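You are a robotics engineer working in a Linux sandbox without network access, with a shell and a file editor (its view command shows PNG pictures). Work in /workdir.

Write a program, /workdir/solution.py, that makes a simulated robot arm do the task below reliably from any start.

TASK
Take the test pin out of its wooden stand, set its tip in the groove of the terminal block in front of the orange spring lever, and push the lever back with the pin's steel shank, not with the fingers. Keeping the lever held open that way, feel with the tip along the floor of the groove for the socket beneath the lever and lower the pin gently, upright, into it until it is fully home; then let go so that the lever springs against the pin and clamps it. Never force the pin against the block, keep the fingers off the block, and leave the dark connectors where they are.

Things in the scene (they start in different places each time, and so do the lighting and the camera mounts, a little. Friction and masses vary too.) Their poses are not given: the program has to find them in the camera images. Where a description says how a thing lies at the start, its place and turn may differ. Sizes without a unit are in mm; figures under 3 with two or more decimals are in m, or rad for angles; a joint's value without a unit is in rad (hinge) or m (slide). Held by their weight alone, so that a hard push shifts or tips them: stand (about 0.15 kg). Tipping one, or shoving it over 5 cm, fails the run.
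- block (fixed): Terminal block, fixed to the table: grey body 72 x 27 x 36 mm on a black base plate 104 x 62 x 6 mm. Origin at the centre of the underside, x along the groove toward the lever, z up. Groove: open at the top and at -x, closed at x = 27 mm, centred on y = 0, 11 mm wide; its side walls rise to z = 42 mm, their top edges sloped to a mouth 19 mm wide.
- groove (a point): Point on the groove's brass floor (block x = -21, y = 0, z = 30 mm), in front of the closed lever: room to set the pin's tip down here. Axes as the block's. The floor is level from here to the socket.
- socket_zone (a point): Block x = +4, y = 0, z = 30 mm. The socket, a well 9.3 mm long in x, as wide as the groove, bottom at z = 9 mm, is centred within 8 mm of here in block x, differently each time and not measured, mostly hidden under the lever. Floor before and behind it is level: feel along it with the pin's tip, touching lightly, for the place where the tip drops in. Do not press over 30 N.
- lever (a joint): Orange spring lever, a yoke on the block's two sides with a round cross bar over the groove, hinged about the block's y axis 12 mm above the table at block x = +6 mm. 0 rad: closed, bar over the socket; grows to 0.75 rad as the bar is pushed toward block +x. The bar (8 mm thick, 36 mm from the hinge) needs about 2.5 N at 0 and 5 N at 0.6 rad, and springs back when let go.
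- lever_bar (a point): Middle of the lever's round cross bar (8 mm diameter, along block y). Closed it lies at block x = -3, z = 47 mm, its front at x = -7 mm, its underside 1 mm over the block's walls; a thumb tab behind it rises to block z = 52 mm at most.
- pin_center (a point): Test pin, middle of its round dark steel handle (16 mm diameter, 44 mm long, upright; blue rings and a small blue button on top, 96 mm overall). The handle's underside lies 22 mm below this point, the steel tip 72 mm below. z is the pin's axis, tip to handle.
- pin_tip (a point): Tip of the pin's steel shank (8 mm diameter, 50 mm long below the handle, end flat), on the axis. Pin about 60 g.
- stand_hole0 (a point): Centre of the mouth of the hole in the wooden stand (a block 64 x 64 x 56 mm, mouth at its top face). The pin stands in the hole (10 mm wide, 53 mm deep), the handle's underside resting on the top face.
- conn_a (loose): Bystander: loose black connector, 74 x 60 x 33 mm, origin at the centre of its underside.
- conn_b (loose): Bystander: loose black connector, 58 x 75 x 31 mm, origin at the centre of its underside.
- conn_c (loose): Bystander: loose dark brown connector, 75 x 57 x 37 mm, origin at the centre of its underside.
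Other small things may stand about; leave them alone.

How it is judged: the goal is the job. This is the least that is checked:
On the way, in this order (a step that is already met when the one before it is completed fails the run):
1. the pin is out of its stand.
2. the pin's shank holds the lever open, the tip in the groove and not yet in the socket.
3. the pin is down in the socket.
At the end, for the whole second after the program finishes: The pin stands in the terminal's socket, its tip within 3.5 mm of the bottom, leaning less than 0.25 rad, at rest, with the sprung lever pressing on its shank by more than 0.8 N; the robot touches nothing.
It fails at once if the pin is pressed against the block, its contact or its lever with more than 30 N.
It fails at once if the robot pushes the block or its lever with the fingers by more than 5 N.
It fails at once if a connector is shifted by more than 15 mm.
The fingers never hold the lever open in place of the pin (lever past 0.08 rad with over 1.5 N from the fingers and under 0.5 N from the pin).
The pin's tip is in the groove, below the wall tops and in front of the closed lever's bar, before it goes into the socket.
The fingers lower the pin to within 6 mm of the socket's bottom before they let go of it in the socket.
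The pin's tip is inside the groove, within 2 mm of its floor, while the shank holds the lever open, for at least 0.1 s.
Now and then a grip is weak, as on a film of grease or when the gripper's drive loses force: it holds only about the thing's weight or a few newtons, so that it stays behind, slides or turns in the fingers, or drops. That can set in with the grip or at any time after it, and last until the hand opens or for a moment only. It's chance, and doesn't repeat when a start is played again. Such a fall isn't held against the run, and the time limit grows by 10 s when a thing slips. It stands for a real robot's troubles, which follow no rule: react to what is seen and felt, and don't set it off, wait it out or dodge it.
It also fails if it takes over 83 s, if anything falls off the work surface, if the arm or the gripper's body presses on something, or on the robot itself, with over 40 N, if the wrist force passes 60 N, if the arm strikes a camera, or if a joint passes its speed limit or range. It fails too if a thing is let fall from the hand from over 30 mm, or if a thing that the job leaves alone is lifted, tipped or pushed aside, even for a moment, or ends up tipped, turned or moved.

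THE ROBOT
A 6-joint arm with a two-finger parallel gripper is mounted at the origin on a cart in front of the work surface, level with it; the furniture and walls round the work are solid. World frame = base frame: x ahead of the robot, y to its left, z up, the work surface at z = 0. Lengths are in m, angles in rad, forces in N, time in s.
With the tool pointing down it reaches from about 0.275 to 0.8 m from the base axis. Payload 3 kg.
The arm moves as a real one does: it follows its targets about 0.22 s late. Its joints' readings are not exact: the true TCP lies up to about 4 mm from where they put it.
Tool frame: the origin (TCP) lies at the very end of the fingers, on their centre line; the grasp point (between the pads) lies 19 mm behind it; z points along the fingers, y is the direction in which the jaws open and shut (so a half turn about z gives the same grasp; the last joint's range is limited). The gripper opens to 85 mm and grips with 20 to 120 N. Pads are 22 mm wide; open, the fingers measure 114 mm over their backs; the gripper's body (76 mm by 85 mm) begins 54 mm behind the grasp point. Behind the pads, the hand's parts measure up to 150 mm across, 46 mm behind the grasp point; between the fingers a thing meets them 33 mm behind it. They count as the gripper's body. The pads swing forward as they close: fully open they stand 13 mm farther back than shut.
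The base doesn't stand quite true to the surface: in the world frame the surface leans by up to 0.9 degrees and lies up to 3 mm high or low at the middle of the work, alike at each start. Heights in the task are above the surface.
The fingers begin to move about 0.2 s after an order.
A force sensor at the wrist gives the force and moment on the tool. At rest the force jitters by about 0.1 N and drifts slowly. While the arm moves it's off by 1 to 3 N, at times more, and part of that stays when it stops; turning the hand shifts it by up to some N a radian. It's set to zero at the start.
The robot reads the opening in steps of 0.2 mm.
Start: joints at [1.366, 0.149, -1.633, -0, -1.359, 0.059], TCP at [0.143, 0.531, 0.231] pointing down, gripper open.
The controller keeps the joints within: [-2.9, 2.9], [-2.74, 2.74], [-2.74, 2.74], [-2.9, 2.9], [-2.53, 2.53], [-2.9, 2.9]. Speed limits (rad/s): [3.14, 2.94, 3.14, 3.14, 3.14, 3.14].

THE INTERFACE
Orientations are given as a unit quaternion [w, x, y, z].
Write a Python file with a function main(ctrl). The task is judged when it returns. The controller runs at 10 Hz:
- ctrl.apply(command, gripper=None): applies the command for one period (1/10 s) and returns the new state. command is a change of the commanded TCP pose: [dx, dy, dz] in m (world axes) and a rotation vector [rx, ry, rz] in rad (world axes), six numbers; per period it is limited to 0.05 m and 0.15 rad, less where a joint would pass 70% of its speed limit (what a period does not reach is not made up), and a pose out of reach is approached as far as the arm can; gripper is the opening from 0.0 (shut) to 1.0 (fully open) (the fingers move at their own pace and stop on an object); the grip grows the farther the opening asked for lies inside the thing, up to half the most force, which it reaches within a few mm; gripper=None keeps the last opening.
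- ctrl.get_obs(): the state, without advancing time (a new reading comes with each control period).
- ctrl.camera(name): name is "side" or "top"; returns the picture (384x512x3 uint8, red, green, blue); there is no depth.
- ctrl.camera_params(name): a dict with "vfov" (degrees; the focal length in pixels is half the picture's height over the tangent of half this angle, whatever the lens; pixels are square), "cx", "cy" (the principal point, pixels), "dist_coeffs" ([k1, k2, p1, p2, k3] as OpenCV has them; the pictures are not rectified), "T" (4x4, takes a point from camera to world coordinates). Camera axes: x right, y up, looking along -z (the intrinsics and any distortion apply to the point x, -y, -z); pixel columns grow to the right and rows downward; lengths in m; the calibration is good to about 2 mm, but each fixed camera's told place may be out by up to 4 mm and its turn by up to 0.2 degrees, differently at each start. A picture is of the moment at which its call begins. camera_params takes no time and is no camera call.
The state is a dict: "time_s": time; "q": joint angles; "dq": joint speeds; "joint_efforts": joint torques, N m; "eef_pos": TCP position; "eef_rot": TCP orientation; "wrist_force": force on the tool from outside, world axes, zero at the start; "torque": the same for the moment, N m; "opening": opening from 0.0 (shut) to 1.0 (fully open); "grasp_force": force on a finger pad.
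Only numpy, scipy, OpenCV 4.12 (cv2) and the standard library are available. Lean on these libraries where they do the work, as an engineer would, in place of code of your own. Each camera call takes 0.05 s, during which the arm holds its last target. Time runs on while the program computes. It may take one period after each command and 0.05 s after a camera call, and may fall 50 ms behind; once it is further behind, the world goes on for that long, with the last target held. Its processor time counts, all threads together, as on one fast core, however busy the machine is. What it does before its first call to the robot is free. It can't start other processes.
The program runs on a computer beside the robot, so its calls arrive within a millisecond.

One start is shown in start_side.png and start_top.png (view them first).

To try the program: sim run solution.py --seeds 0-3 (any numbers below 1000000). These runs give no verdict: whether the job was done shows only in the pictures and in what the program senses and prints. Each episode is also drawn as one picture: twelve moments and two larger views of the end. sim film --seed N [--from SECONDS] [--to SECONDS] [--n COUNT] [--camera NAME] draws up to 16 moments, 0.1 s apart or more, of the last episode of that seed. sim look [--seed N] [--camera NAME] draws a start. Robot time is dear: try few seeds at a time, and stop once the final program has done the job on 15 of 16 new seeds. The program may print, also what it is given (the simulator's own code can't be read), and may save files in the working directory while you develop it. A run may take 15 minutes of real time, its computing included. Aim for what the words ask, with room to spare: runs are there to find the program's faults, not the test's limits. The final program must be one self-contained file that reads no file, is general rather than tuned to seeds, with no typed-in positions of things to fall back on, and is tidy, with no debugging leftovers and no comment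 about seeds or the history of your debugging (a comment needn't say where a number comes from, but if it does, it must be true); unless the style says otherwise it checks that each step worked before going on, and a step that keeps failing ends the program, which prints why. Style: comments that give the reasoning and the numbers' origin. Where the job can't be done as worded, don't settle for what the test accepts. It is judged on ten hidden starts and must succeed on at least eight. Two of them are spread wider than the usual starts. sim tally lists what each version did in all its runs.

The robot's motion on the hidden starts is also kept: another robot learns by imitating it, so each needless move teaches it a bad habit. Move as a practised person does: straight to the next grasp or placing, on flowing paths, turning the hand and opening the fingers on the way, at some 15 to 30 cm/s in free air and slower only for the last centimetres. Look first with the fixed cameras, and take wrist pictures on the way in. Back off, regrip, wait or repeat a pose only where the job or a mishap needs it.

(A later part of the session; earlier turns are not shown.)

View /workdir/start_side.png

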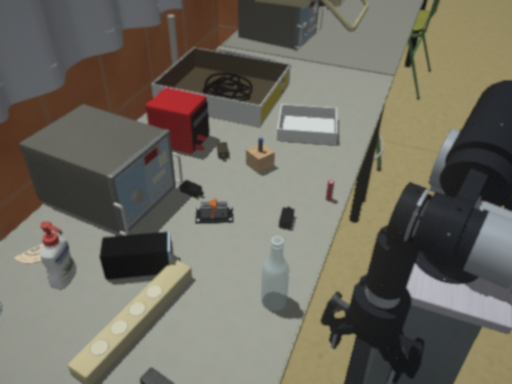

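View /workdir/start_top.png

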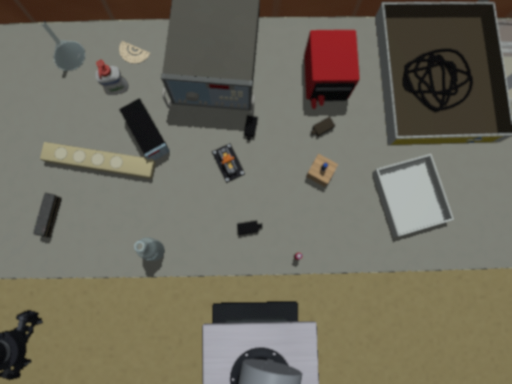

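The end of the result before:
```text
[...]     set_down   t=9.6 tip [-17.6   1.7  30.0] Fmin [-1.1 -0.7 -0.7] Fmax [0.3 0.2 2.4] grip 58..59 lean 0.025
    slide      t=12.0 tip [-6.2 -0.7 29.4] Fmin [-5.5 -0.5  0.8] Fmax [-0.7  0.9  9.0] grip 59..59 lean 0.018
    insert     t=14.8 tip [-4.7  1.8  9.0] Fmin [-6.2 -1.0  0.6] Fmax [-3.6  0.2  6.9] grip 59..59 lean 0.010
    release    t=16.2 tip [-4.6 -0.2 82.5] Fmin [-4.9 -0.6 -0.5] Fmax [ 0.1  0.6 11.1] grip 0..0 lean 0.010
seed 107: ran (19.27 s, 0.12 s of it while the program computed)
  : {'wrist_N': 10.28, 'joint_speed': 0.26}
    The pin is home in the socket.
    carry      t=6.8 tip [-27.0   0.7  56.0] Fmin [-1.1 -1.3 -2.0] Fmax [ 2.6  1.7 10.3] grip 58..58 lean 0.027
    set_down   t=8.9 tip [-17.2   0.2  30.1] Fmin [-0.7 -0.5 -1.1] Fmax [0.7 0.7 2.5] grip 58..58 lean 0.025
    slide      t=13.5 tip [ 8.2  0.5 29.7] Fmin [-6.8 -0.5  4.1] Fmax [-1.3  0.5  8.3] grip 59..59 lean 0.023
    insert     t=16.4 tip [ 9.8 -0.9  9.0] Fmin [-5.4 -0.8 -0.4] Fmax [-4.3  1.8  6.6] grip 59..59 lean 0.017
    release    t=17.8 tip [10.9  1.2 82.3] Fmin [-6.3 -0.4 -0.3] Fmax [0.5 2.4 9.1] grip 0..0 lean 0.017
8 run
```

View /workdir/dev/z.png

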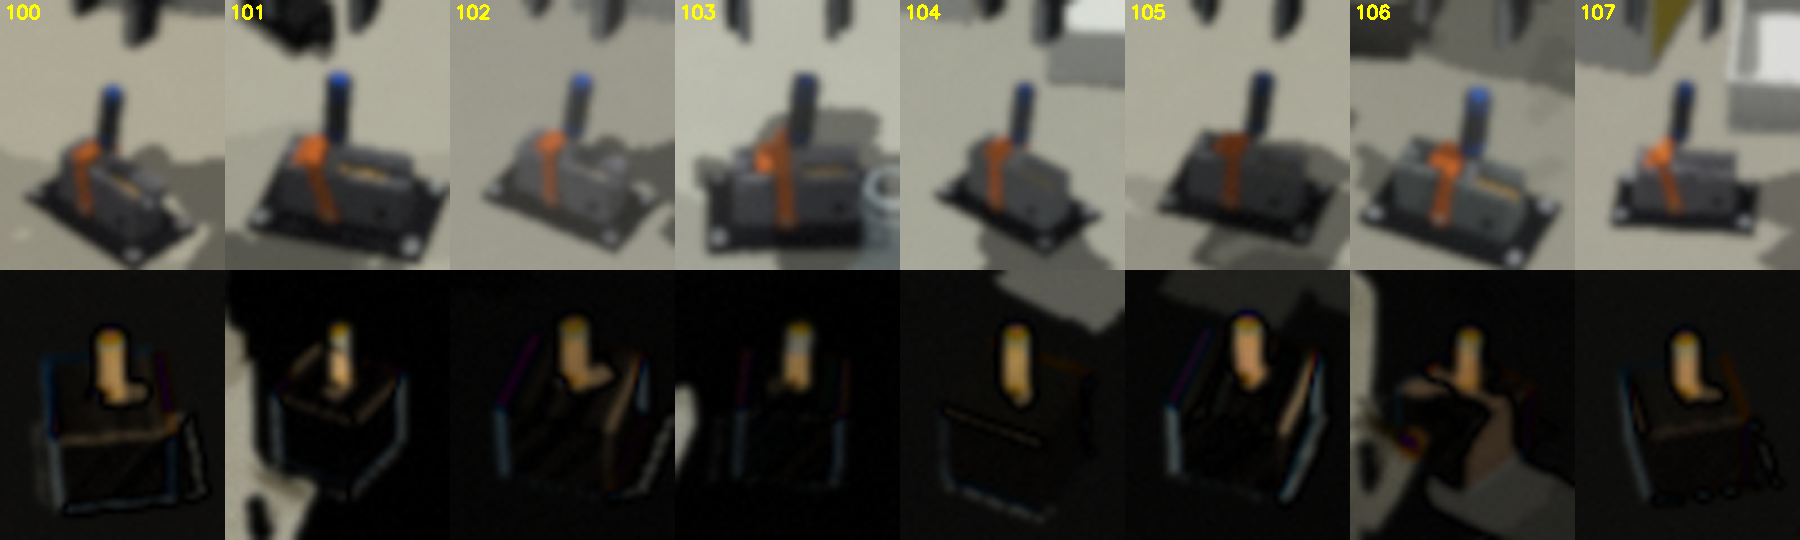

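```bash
cd /workdir; sed -n '/^# The job/,$p' solution.py; awk 'length>120' solution.py; python3 -m pyflakes solution.py 2>&1 | head
```

```text
# The job. At the block, lengths are mm and forces N in the block's axes, speeds mm per period.
# The arm gives way by 1 mm for 10 N upward or 4 N sideways (measured) and a force is answered
# three periods late. So the floor is met at 0.3 mm a period, for some 10 N at most, and the
# force loops correct only a quarter or so of their error each period.

class Job:
    def __init__(self, ctrl):
        cameras = [Camera(ctrl, "top"), Camera(ctrl, "side")]
        self.side = cameras[1]
        stands = find_stand(cameras)
        blocks = find_block(cameras, stands[0])
        # The stated calibration errors can part the two views by some 20 mm, but not turn them.
        apart = max(np.linalg.norm(top[:2] - side[:2]) for top, side in (stands, blocks))
        if apart > 30 * MM or abs(blocks[0, 3] - blocks[1, 3]) > 0.2:
            raise Failure("the two cameras disagree about the stand or the block")
        # The side camera looks slantwise along y, where its errors are twice the top camera's.
        self.stand = stands[0, :3] + [0.5, 0.2, 0] * (stands[1, :3] - stands[0, :3])
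        # The way from stand to block is taken from the top view alone, so that its offset cancels;
        # against the groove's walls this proved good to about 1 mm.
        self.block = self.stand + blocks[0, :3] - stands[0, :3]
        self.yaw = blocks[:, 3].mean()
        self.arm = Arm(ctrl)
        self.upright = None        # the hand's orientation at the stand
        self.to_tip = np.zeros(3)  # from the arm's steered point to the real tip
        self.floor = FLOOR         # as last felt

    def in_block(self, point):
        return turn(-self.yaw).apply(point + self.to_tip - self.block) / MM

    def goal_for(self, tip):
        return self.block + turn(self.yaw).apply(np.multiply(tip, MM)) - self.to_tip

    @property
    def tip(self):
        return self.in_block(self.arm.pos)

    @property
    def aim(self):
        return self.in_block(self.arm.goal)

    @property
    def force(self):
        return turn(-self.yaw).apply(self.arm.force)

    def sees_pin(self, tip):
        """Whether the side camera sees the blue top of a pin standing there, give or take 5 pixels."""
        self.side.shoot()
        u, v = np.rint(self.side.project(tip + HANDLE_TOP * MM * UP)[0]).astype(int)
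        return blueness(self.side.image)[v - 5:v + 6, u - 5:u + 6].max() > BLUE_ENOUGH / 2  # in the hand's shadow

    def reach(self):
        """One sweep to the pin, turning the hand and setting the fingers on the way."""
        arm = self.arm
        start = arm.goal_rot
        # Of the two equal grasps take the nearer, unless the last joint (range 2.9) would run out.
        bearing = [np.arctan2(p[1], p[0]) for p in (arm.goal, self.stand, self.block)]
        last_joint = arm.q[5] + np.subtract(bearing[1:], bearing[0])
        grasps = [turn(self.yaw + side * np.pi / 2) * Rotation.from_rotvec([np.pi, 0, 0]) for side in (1, -1)]
        swing = min(((grasp * start.inv()).as_rotvec() for grasp in grasps),
                    key=lambda swing: (abs(last_joint - swing[2]).max() > 2.75, abs(swing[2])))
        # The fingers cross 0.26 m above the table, over bystanders as tall as a bottle (0.2 m). The
        # turn takes 80 % of the way, and 15 periods a radian keep it under 0.15 rad a period.
        path = flowing_path([arm.goal, self.stand + 0.21 * UP, self.stand + TIP_IN_STAND * MM * UP], [0.12],
                            least_periods=15 * abs(swing[2]))
        for i, point in enumerate(path):
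            share = min(1, (i + 1) / (0.8 * len(path)))
            arm.step(point, Rotation.from_rotvec(swing * share ** 2 * (3 - 2 * share)) * start, OPEN)
        self.upright = arm.goal_rot

    def fetch(self):
        """Grip the pin and bring it over the groove; tells whether the grip held all the way."""
        arm = self.arm
        seat = arm.goal
        for _ in range(4):
            if arm.close():
                self.to_tip = seat - arm.pos
                brought, held = self.carry(seat)
                if brought:
                    return held
            print("The grip did not hold: back to the stand.")
            self.return_to_stand(seat)
        raise Failure("cannot get a firm grip on the pin in its stand")

    def carry(self, seat):
        """Draw the pin out and swing it over; tells whether it came along and whether the grip held."""
        arm = self.arm
        over = self.goal_for([-30, 0, TIP_CARRIED])
        # The path ends 4 mm over the walls, at the speed with which set_down goes on.
        path = flowing_path([seat, self.stand + TIP_CARRIED * MM * UP, over, self.goal_for([-29, 0, 46])],
                            [0.035, 0.035], end_speed=0.011)
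        # In the groove the lever's push and the elbow rule tip the pin forward by 0.02 to 0.03 rad,
        # so once out of the stand it is leant back by as much, to go down the socket upright.
        lean_back = turn(self.yaw).apply([0, -0.025, 0])
        held = True
        for point in path:
            if not held and np.linalg.norm(point - over) < 0.03:
                # The pin may hang lower by nearly a pad's length, so the way down is felt from higher up.
                arm.glide(self.goal_for([-23, 0, min(80, self.aim[2])]))
                break
            share = min(1, np.linalg.norm((point - seat) * FLAT) / 0.08)
            arm.step(point, Rotation.from_rotvec(share * lean_back) * self.upright)
            held &= arm.firm
            in_hole = np.linalg.norm(point - seat) < 45 * MM
            if arm.empty or (in_hole and not held):
                arm.step(arm.goal + (arm.pos - arm.goal) * 0.25, gripper=None if arm.empty else LIGHT,
                         braking=True)
                return False, False
        return True, held

    def return_to_stand(self, seat):
        """Bring the open fingers back round a pin that has stayed in its hole or slid back into it."""
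        arm = self.arm
        if arm.empty:
            # From this high the side camera sees under the fingers.
            arm.glide(seat + 0.08 * UP)
            arm.step(arm.goal, self.upright)
            arm.open(OPEN)
            if not self.sees_pin(seat):
                raise Failure("the pin has fallen out of the fingers and is not in its stand")
            arm.glide(seat)
        else:
            # A pin that has slid seats early; the grip is light by now, so that does no harm.
            arm.glide(seat)
            arm.open(LOOSE)

    def nudge(self, dx, dz, elbow=0.0):
        """One period of motion in the groove, giving way sideways to its slopes and walls."""
        if self.arm.empty:
            raise Failure("the pin has fallen out of the fingers at the block")
        dy = np.clip(0.08 * beyond(self.force[1], 0.7), -0.5, 0.5)  # 0.7 N: the noise at these speeds
        self.arm.step(self.goal_for(self.aim + [dx, dy, dz]), elbow=elbow)

    def brake(self):
        """On meeting something at speed, take back the lead that would press the tip into it."""
        lead = self.tip[2] - self.aim[2]
        if lead > 2:
            self.arm.step(self.arm.goal + (lead - 1) * MM * UP, braking=True)

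    def set_down(self, held):
        """Lower the tip to the floor before the lever; tells whether it met it at the expected height.

        It comes in slantwise, so that the joints already run the way the slide needs them to.
        """
        pressed = 0
        for period in range(120):
            if period == 3:
                self.arm.tare()  # slow by now, and still in the air
            _, fy, fz = self.force if period >= 3 else np.zeros(3)
            # A slope pushes sideways as well as up; the floor only up.
            pressed = pressed + 1 if fz > 1.5 and abs(fy) < max(1.2, 0.25 * fz) else 0
            if fz > 1.5 and abs(self.tip[2] - FLOOR) < 2:
                return True
            if pressed > 5 or self.tip[2] < FLOOR - 2:
                return False
            if fz > 2.5:
                self.brake()
            dz = np.interp(self.aim[2] - FLOOR, [0.5, 3], [0.3, 1.1]) * np.interp(fz, [1.5, 5], [1, 0])
            if not held and self.arm.firm:
                dz = min(dz, 0.5)  # after a slip the tip may touch at any height, and the grip won't yield
            if self.aim[2] > 47:
                self.nudge(0, -dz, elbow=None)
            else:
                self.nudge(0.7 * dz * (self.aim[0] < LANDING_X + 1), -dz, elbow=ELBOW_CREEP * (dz > 0))
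        raise Failure("the tip does not get down to the floor of the groove")

    def slide(self):
        """Push the lever back with the tip on the floor until it dips; False if the pin slips instead."""
        heights = [self.tip[2]]
        for _ in range(150):
            fx, _, fz = self.force
            self.floor = np.median(heights[-15:])
            if not self.arm.firm:
                return False
            # On the floor the height is steady to 0.1 mm. Over the socket the tip sinks and the floor's
            # push fades, and the lever always pushes back there; sinking without that is a slip.
            dip = self.floor - self.tip[2]
            on_lever = fx < -2
            if (dip > 0.3 and fz < 4.5) or (dip > 0.12 and fz < 2 and on_lever):
                return on_lever
            # The socket lies at x = 12 at most, and the tip meets the groove's end at 23.
            if self.tip[0] > 21 or fx < -16:
                break
            heights.append(self.tip[2])
            # 6 N on the floor stands well clear of the lever's friction (1.5 N).
            dx = np.interp(fz, [1, 2.5, 10, 15], [0.2, 0.6, 0.6, 0])
            self.nudge(dx, np.clip(0.025 * (fz - 6), -0.2, 0.25), elbow=ELBOW_CREEP)
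        raise Failure("felt no socket along the groove")

    def lower(self, speed, toward=None):
        """One period down the socket, keeping off its end walls: along x only the lever should push."""
        fx, _, fz = self.force
        lever = 3 + 0.1 * (self.tip[0] + 11)  # measured: 3 N at the closed bar, 5 N 20 mm on
        dx = 0.07 * beyond(fx + lever, 0.7)
        if toward is not None:  # no walls guide the tip yet
            dx += 0.2 * (toward - self.tip[0])
        # A tight socket drags with up to 8 N; the push stops at 13 N, far below the 30 N allowed.
        self.nudge(np.clip(dx, -0.4, 0.4), -speed * np.interp(fz, [4, 13, 16, 20], [1, 0, 0, -0.3]))

    def insert(self):
        """Lower the pin until it is home; False if it sticks on the way."""
        mouth = self.tip[0] + 0.7  # the dip shows about this far before the socket's middle
        # The arm's target runs 2 to 4 mm ahead; take back what would carry the tip past the mouth.
        overrun = np.clip(0.4 * (self.aim[0] - mouth - 0.5), 0, 1.2)
        self.arm.step(self.goal_for(self.aim - [overrun, 0, 0.4]), elbow=0.0, braking=True)
        depth = caught = 0
        held = True
        for _ in range(80):
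            before, depth = depth, self.floor - self.tip[2]
            held &= self.arm.firm
            # Home: pushed back at the socket's full depth, or brought to a stop within 2 mm of it.
            stopped = depth - before < 0.08 and depth > SOCKET_DEPTH - 2
            home = self.force[2] > 5 and (stopped or (held and depth > SOCKET_DEPTH - 0.3))
            # A slipping pin is followed as far as the fingers stay well clear of the lever (7 mm).
            if home or depth > SOCKET_DEPTH + 5:
                if not (home and held):
                    self.press_home()
                return True
            if depth < 2:
                # While it rests on the socket's lip: press no harder, but feel back and forth.
                on_lip = self.force[2] > 5
                caught += on_lip
                self.lower(0 if on_lip else 0.4, toward=mouth - 1.3 * np.sin(caught / 4))
            else:  # slowing down for the bottom
                self.lower(np.interp(self.floor - self.aim[2], [18, SOCKET_DEPTH], [1.2, 0.3]))
        return False

    def press_home(self):
        """After a slip the hand's depth says little about the pin's: make sure with a fresh grip."""
        for _ in range(2):
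            # From a third of the way up, the pads find the handle wherever the pin has stopped.
            self.regrip(self.floor - SOCKET_DEPTH + 7)
            heights = [self.tip[2]]
            while len(heights) < 100 and self.floor - heights[-1] < SOCKET_DEPTH + 5:
                self.lower(0.3)
                heights.append(self.tip[2])
                if len(heights) > 5 and self.force[2] > 9 and heights[-4] - heights[-1] < 0.15:
                    return
        raise Failure("cannot feel the bottom of the socket")

    def regrip(self, height):
        """Take a fresh grip, with the hand at a new height, while the block carries the pin."""
        print("The pin is not held properly: gripping again.")
        for _ in range(3):
            self.arm.open(LOOSE)
            self.arm.glide(self.goal_for([*self.aim[:2], height]))
            if self.arm.close():
                return
        raise Failure("cannot get a firm grip on the pin in the block")

    def start_over(self):
        """Ease the lever shut, stand the pin on its flat tip before it, and grip it afresh."""
        arm = self.arm
        if arm.firm and self.tip[0] > LANDING_X + 7:
            arm.glide(self.goal_for([*self.aim[:2], self.floor + 2]))
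        while self.aim[0] > LANDING_X + 0.5:
            self.nudge(-min(1.2, self.aim[0] - LANDING_X), 0, elbow=None)
        if arm.firm and self.force[2] < 1.5:
            self.set_down(held=False)
        self.regrip(FLOOR)
        self.to_tip[2] = FLOOR * MM - arm.pos[2]
        self.floor = FLOOR
        arm.glide(self.goal_for(self.aim + [-2, 0, 6]))

    def plug_in(self, held):
        for _ in range(4):
            if self.set_down(held) and held and self.slide() and self.insert():
                return
            self.start_over()
            held = True
        raise Failure("the pin keeps slipping or sticking on its way into the socket")

    def release(self):
        """Let the lever take the pin, rise clear of its handle, and see that it has stayed."""
        arm = self.arm
        home = arm.pos + self.to_tip
        arm.open(OPEN)
        arm.glide(arm.goal + 0.08 * UP)
        if not self.sees_pin(home):
            raise Failure("the pin was pressed home, but the camera does not see it there")


def main(ctrl):
    try:
        job = Job(ctrl)
        job.reach()
        held = job.fetch()
        job.plug_in(held)
        job.release()
        print("The pin is home in the socket.")
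    except Failure as reason:
        print(f"Stopped: {reason}.")
```

```bash
cd /workdir; sim run solution.py --seeds 200-207 | sed 's/peaks (.*limit)//' | grep -v printed; sim run solution.py --seeds 208-215 | sed 's/peaks (.*limit)//'| grep -v printed; sim tally | tail -22
```

```text
seed 200: ran (17.37 s, 0.12 s of it while the program computed)
  : {'wrist_N': 11.74, 'joint_speed': 0.17}
    The pin is home in the socket.
seed 201: ran (19.75 s, 0.1 s of it while the program computed)
  : {'wrist_N': 19.59, 'joint_speed': 0.24}
    The grip did not hold: back to the stand.
    The pin is home in the socket.
seed 202: ran (17.67 s, 0.12 s of it while the program computed)
  : {'wrist_N': 12.52, 'joint_speed': 0.25}
    The pin is home in the socket.
seed 203: ran (17.94 s, 0.09 s of it while the program computed)
  : {'wrist_N': 14.26, 'joint_speed': 0.18}
    The pin is home in the socket.
seed 204: ran (18.58 s, 0.13 s of it while the program computed)
  : {'wrist_N': 10.47, 'joint_speed': 0.19}
    The pin is home in the socket.
seed 205: ran (20.38 s, 0.13 s of it while the program computed)
  : {'wrist_N': 12.25, 'joint_speed': 0.22}
    The pin is home in the socket.
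seed 206: ran (18.24 s, 0.09 s of it while the program computed)
  : {'wrist_N': 10.62, 'joint_speed': 0.18}
    The pin is home in the socket.
seed 207: ran (18.19 s, 0.14 s of it while the program computed)
  : {'wrist_N': 14.26, 'joint_speed': 0.22}
    The pin is home in the socket.
seed 200 drawn, picture: /workdir/pics/film_83_200.png
seed 201 drawn, picture: /workdir/pics/film_83_201.png
seed 202 drawn, picture: /workdir/pics/film_83_202.png
seed 203 drawn, picture: /workdir/pics/film_83_203.png
seed 204 drawn, picture: /workdir/pics/film_83_204.png
seed 205 drawn, picture: /workdir/pics/film_83_205.png
seed 206 drawn, picture: /workdir/pics/film_83_206.png
seed 207 drawn, picture: /workdir/pics/film_83_207.png
8 run
seed 208: ran (18.97 s, 0.12 s of it while the program computed)
  : {'wrist_N': 11.63, 'joint_speed': 0.22}
    The pin is home in the socket.
seed 209: ran (18.46 s, 0.11 s of it while the program computed)
  : {'wrist_N': 12.46, 'joint_speed': 0.22}
    The pin is home in the socket.
seed 210: ran (19.57 s, 0.12 s of it while the program computed)
  : {'wrist_N': 14.18, 'joint_speed': 0.26}
    The pin is home in the socket.
seed 211: ran (18.18 s, 0.13 s of it while the program computed)
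  : {'wrist_N': 10.26, 'joint_speed': 0.23}
    The pin is home in the socket.
seed 212: ran (17.84 s, 0.09 s of it while the program computed)
  : {'wrist_N': 12.42, 'joint_speed': 0.31}
    The pin is home in the socket.
seed 213: ran (18.43 s, 0.18 s of it while the program computed)
  : {'wrist_N': 10.12, 'joint_speed': 0.23}
    The pin is home in the socket.
seed 214: ran (17.77 s, 0.12 s of it while the program computed)
  : {'wrist_N': 9.6, 'joint_speed': 0.28}
    The pin is home in the socket.
seed 215: ran (16.24 s, 0.09 s of it while the program computed)
  : {'wrist_N': 14.29, 'joint_speed': 0.28}
    The pin is home in the socket.
seed 208 drawn, picture: /workdir/pics/film_91_208.png
seed 209 drawn, picture: /workdir/pics/film_91_209.png
seed 210 drawn, picture: /workdir/pics/film_91_210.png
seed 211 drawn, picture: /workdir/pics/film_91_211.png
seed 212 drawn, picture: /workdir/pics/film_91_212.png
seed 213 drawn, picture: /workdir/pics/film_91_213.png
seed 214 drawn, picture: /workdir/pics/film_91_214.png
seed 215 drawn, picture: /workdir/pics/film_91_215.png
8 run
versions 1-11: 57 runs
version 12, dev/run.py: 1 runs, on seeds 15; peak wrist force 10 N, highest fall 0 mm, largest shift of a thing to be left alone 0 mm
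version 13, dev/run.py: 1 runs, on seeds 16; peak wrist force 9 N, highest fall 54 mm, largest shift of a thing to be left alone 0 mm
version 14, dev/run.py: 1 runs, on seeds 13; peak wrist force 13 N, highest fall 0 mm, largest shift of a thing to be left alone 0 mm
version 15, dev/run.py: 1 runs, on seeds 13; peak wrist force 10 N, highest fall 0 mm, largest shift of a thing to be left alone 0 mm
version 16, dev/run.py: 1 runs, on seeds 16; peak wrist force 9 N, highest fall 62 mm, largest shift of a thing to be left alone 0 mm
version 17, dev/run.py: 1 runs, on seeds 17; peak wrist force 36 N, highest fall 0 mm, largest shift of a thing to be left alone 0 mm
version 18, dev/run.py: 1 runs, on seeds 18; peak wrist force 17 N, highest fall 0 mm, largest shift of a thing to be left alone 0 mm
version 19, dev/run.py: 1 runs, on seeds 19; peak wrist force 14 N, highest fall 0 mm, largest shift of a thing to be left alone 0 mm
version 20, dev/run.py: 1 runs, on seeds 20; peak wrist force 18 N, highest fall 0 mm, largest shift of a thing to be left alone 0 mm
version 21, dev/run.py: 1 runs, on seeds 21; peak wrist force 16 N, highest fall 0 mm, largest shift of a thing to be left alone 0 mm
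version 22, dev/run.py: 8 runs, on seeds 100-107; peak wrist force 18 N, highest fall 0 mm, largest shift of a thing to be left alone 0 mm
version 23, solution.py as it stands: 16 runs, on seeds 200-215; peak wrist force 20 N, highest fall 0 mm, largest shift of a thing to be left alone 0 mm
```

```bash
cd /workdir; python3 - <<'E'
import cv2,glob,numpy as np
r=[]
for s in range(200,216):
    im=cv2.imread(glob.glob('pics/film_*_%d.png'%s)[0])[800:1010,790:1030]
    r.append(cv2.putText(cv2.resize(im,None,fx=1.9,fy=1.9,interpolation=cv2.INTER_CUBIC),str(s),(4,20),0,.7,(0,255,255),2))
cv2.imwrite('dev/z.png',np.vstack([np.hstack(r[i:i+4]) for i in range(0,16,4)]))
E
```

View /workdir/dev/z.png

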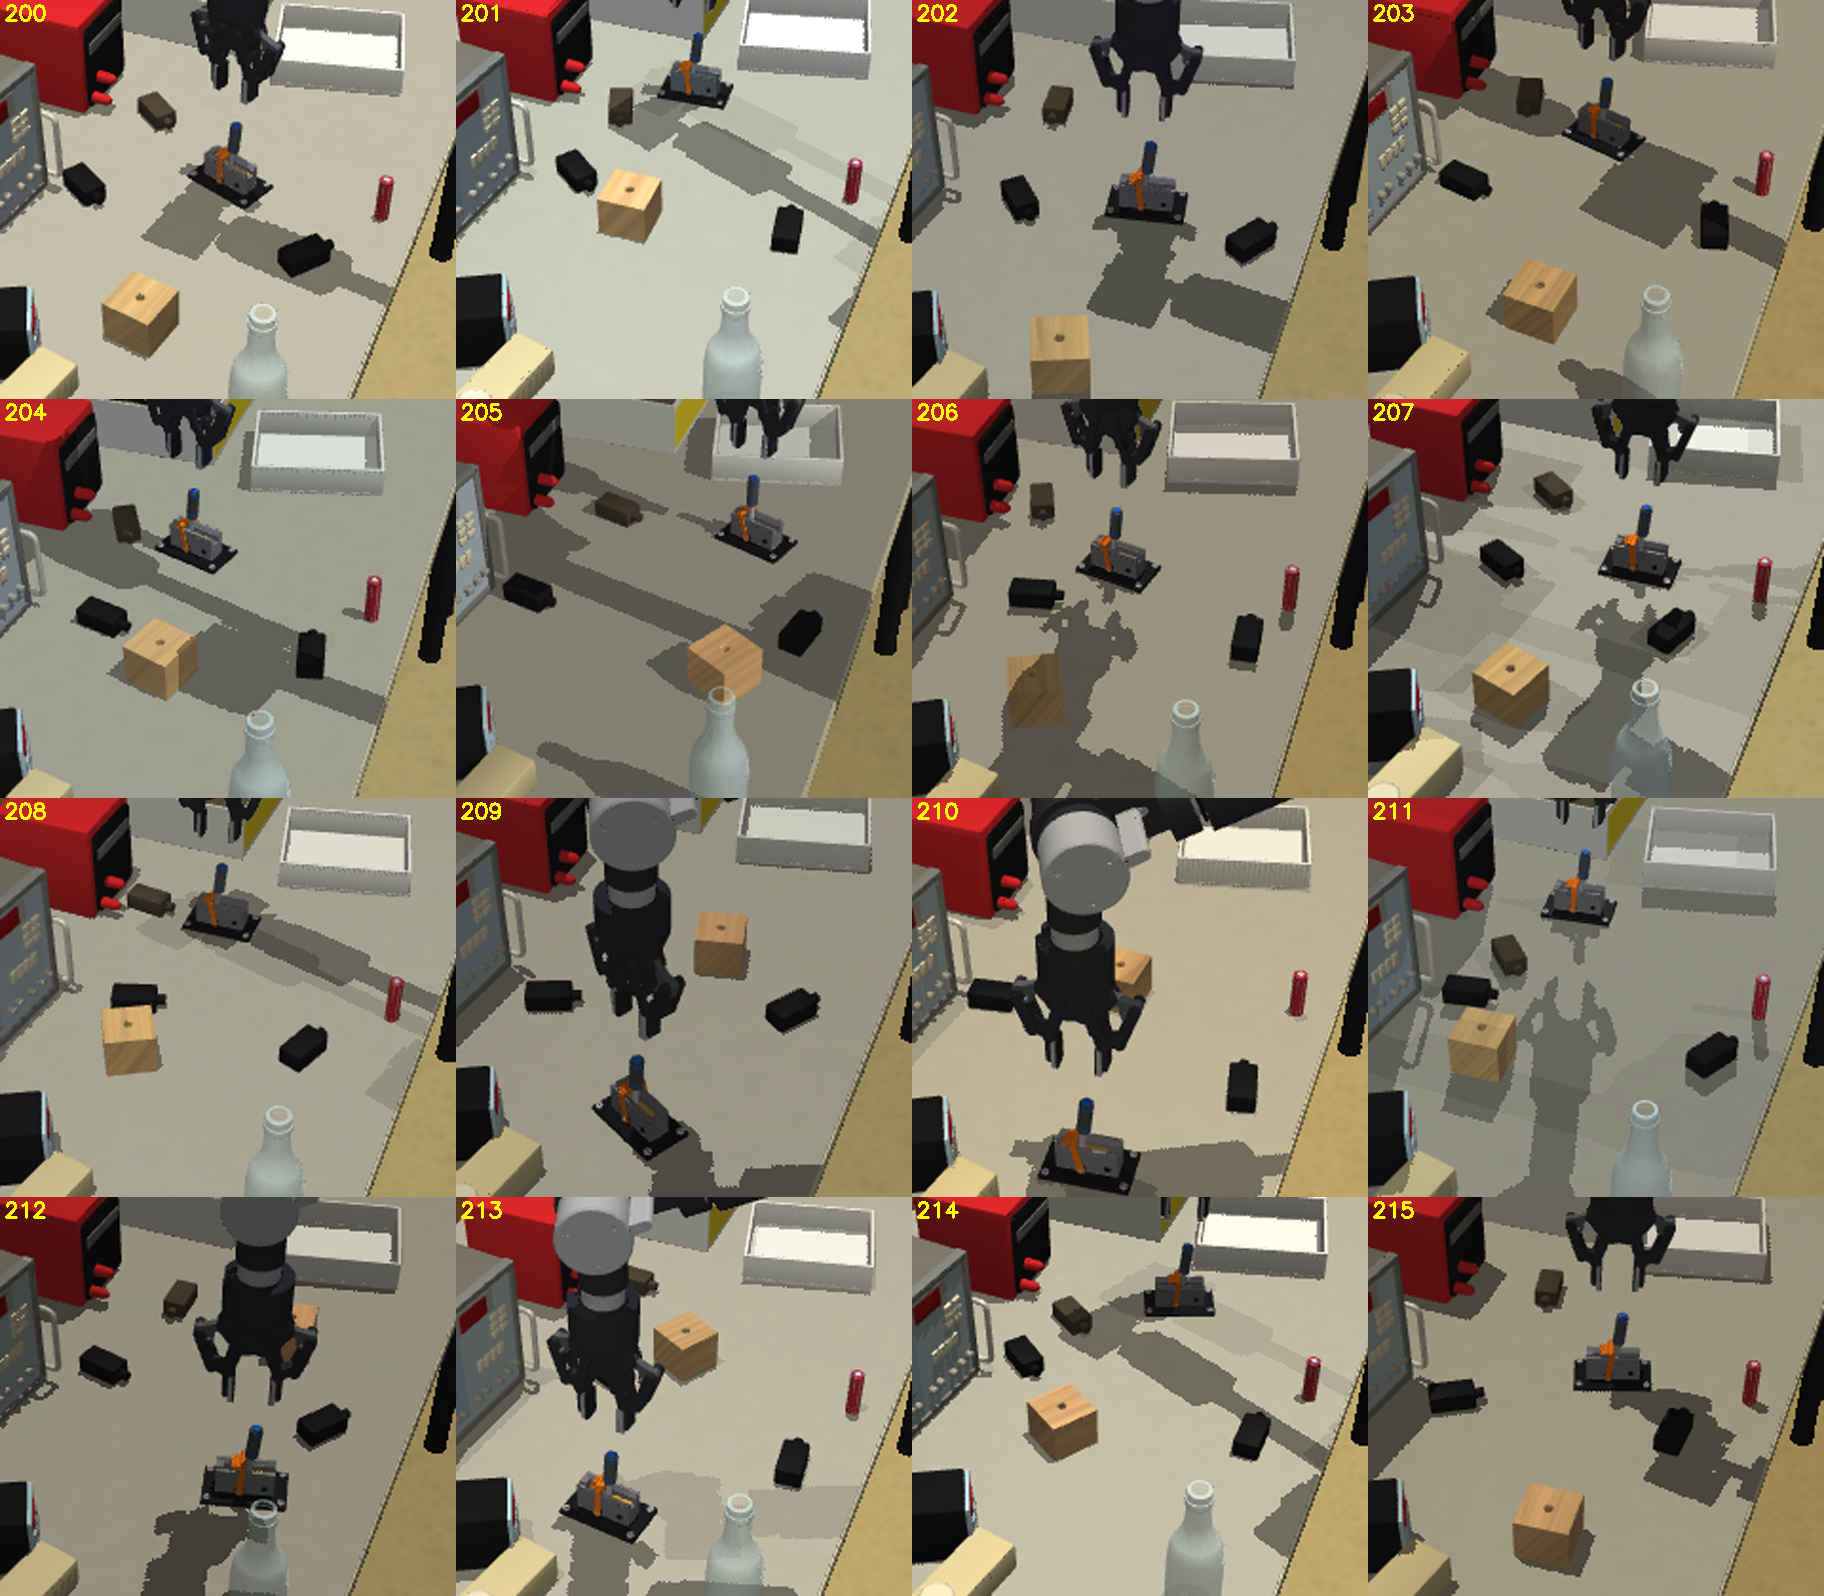

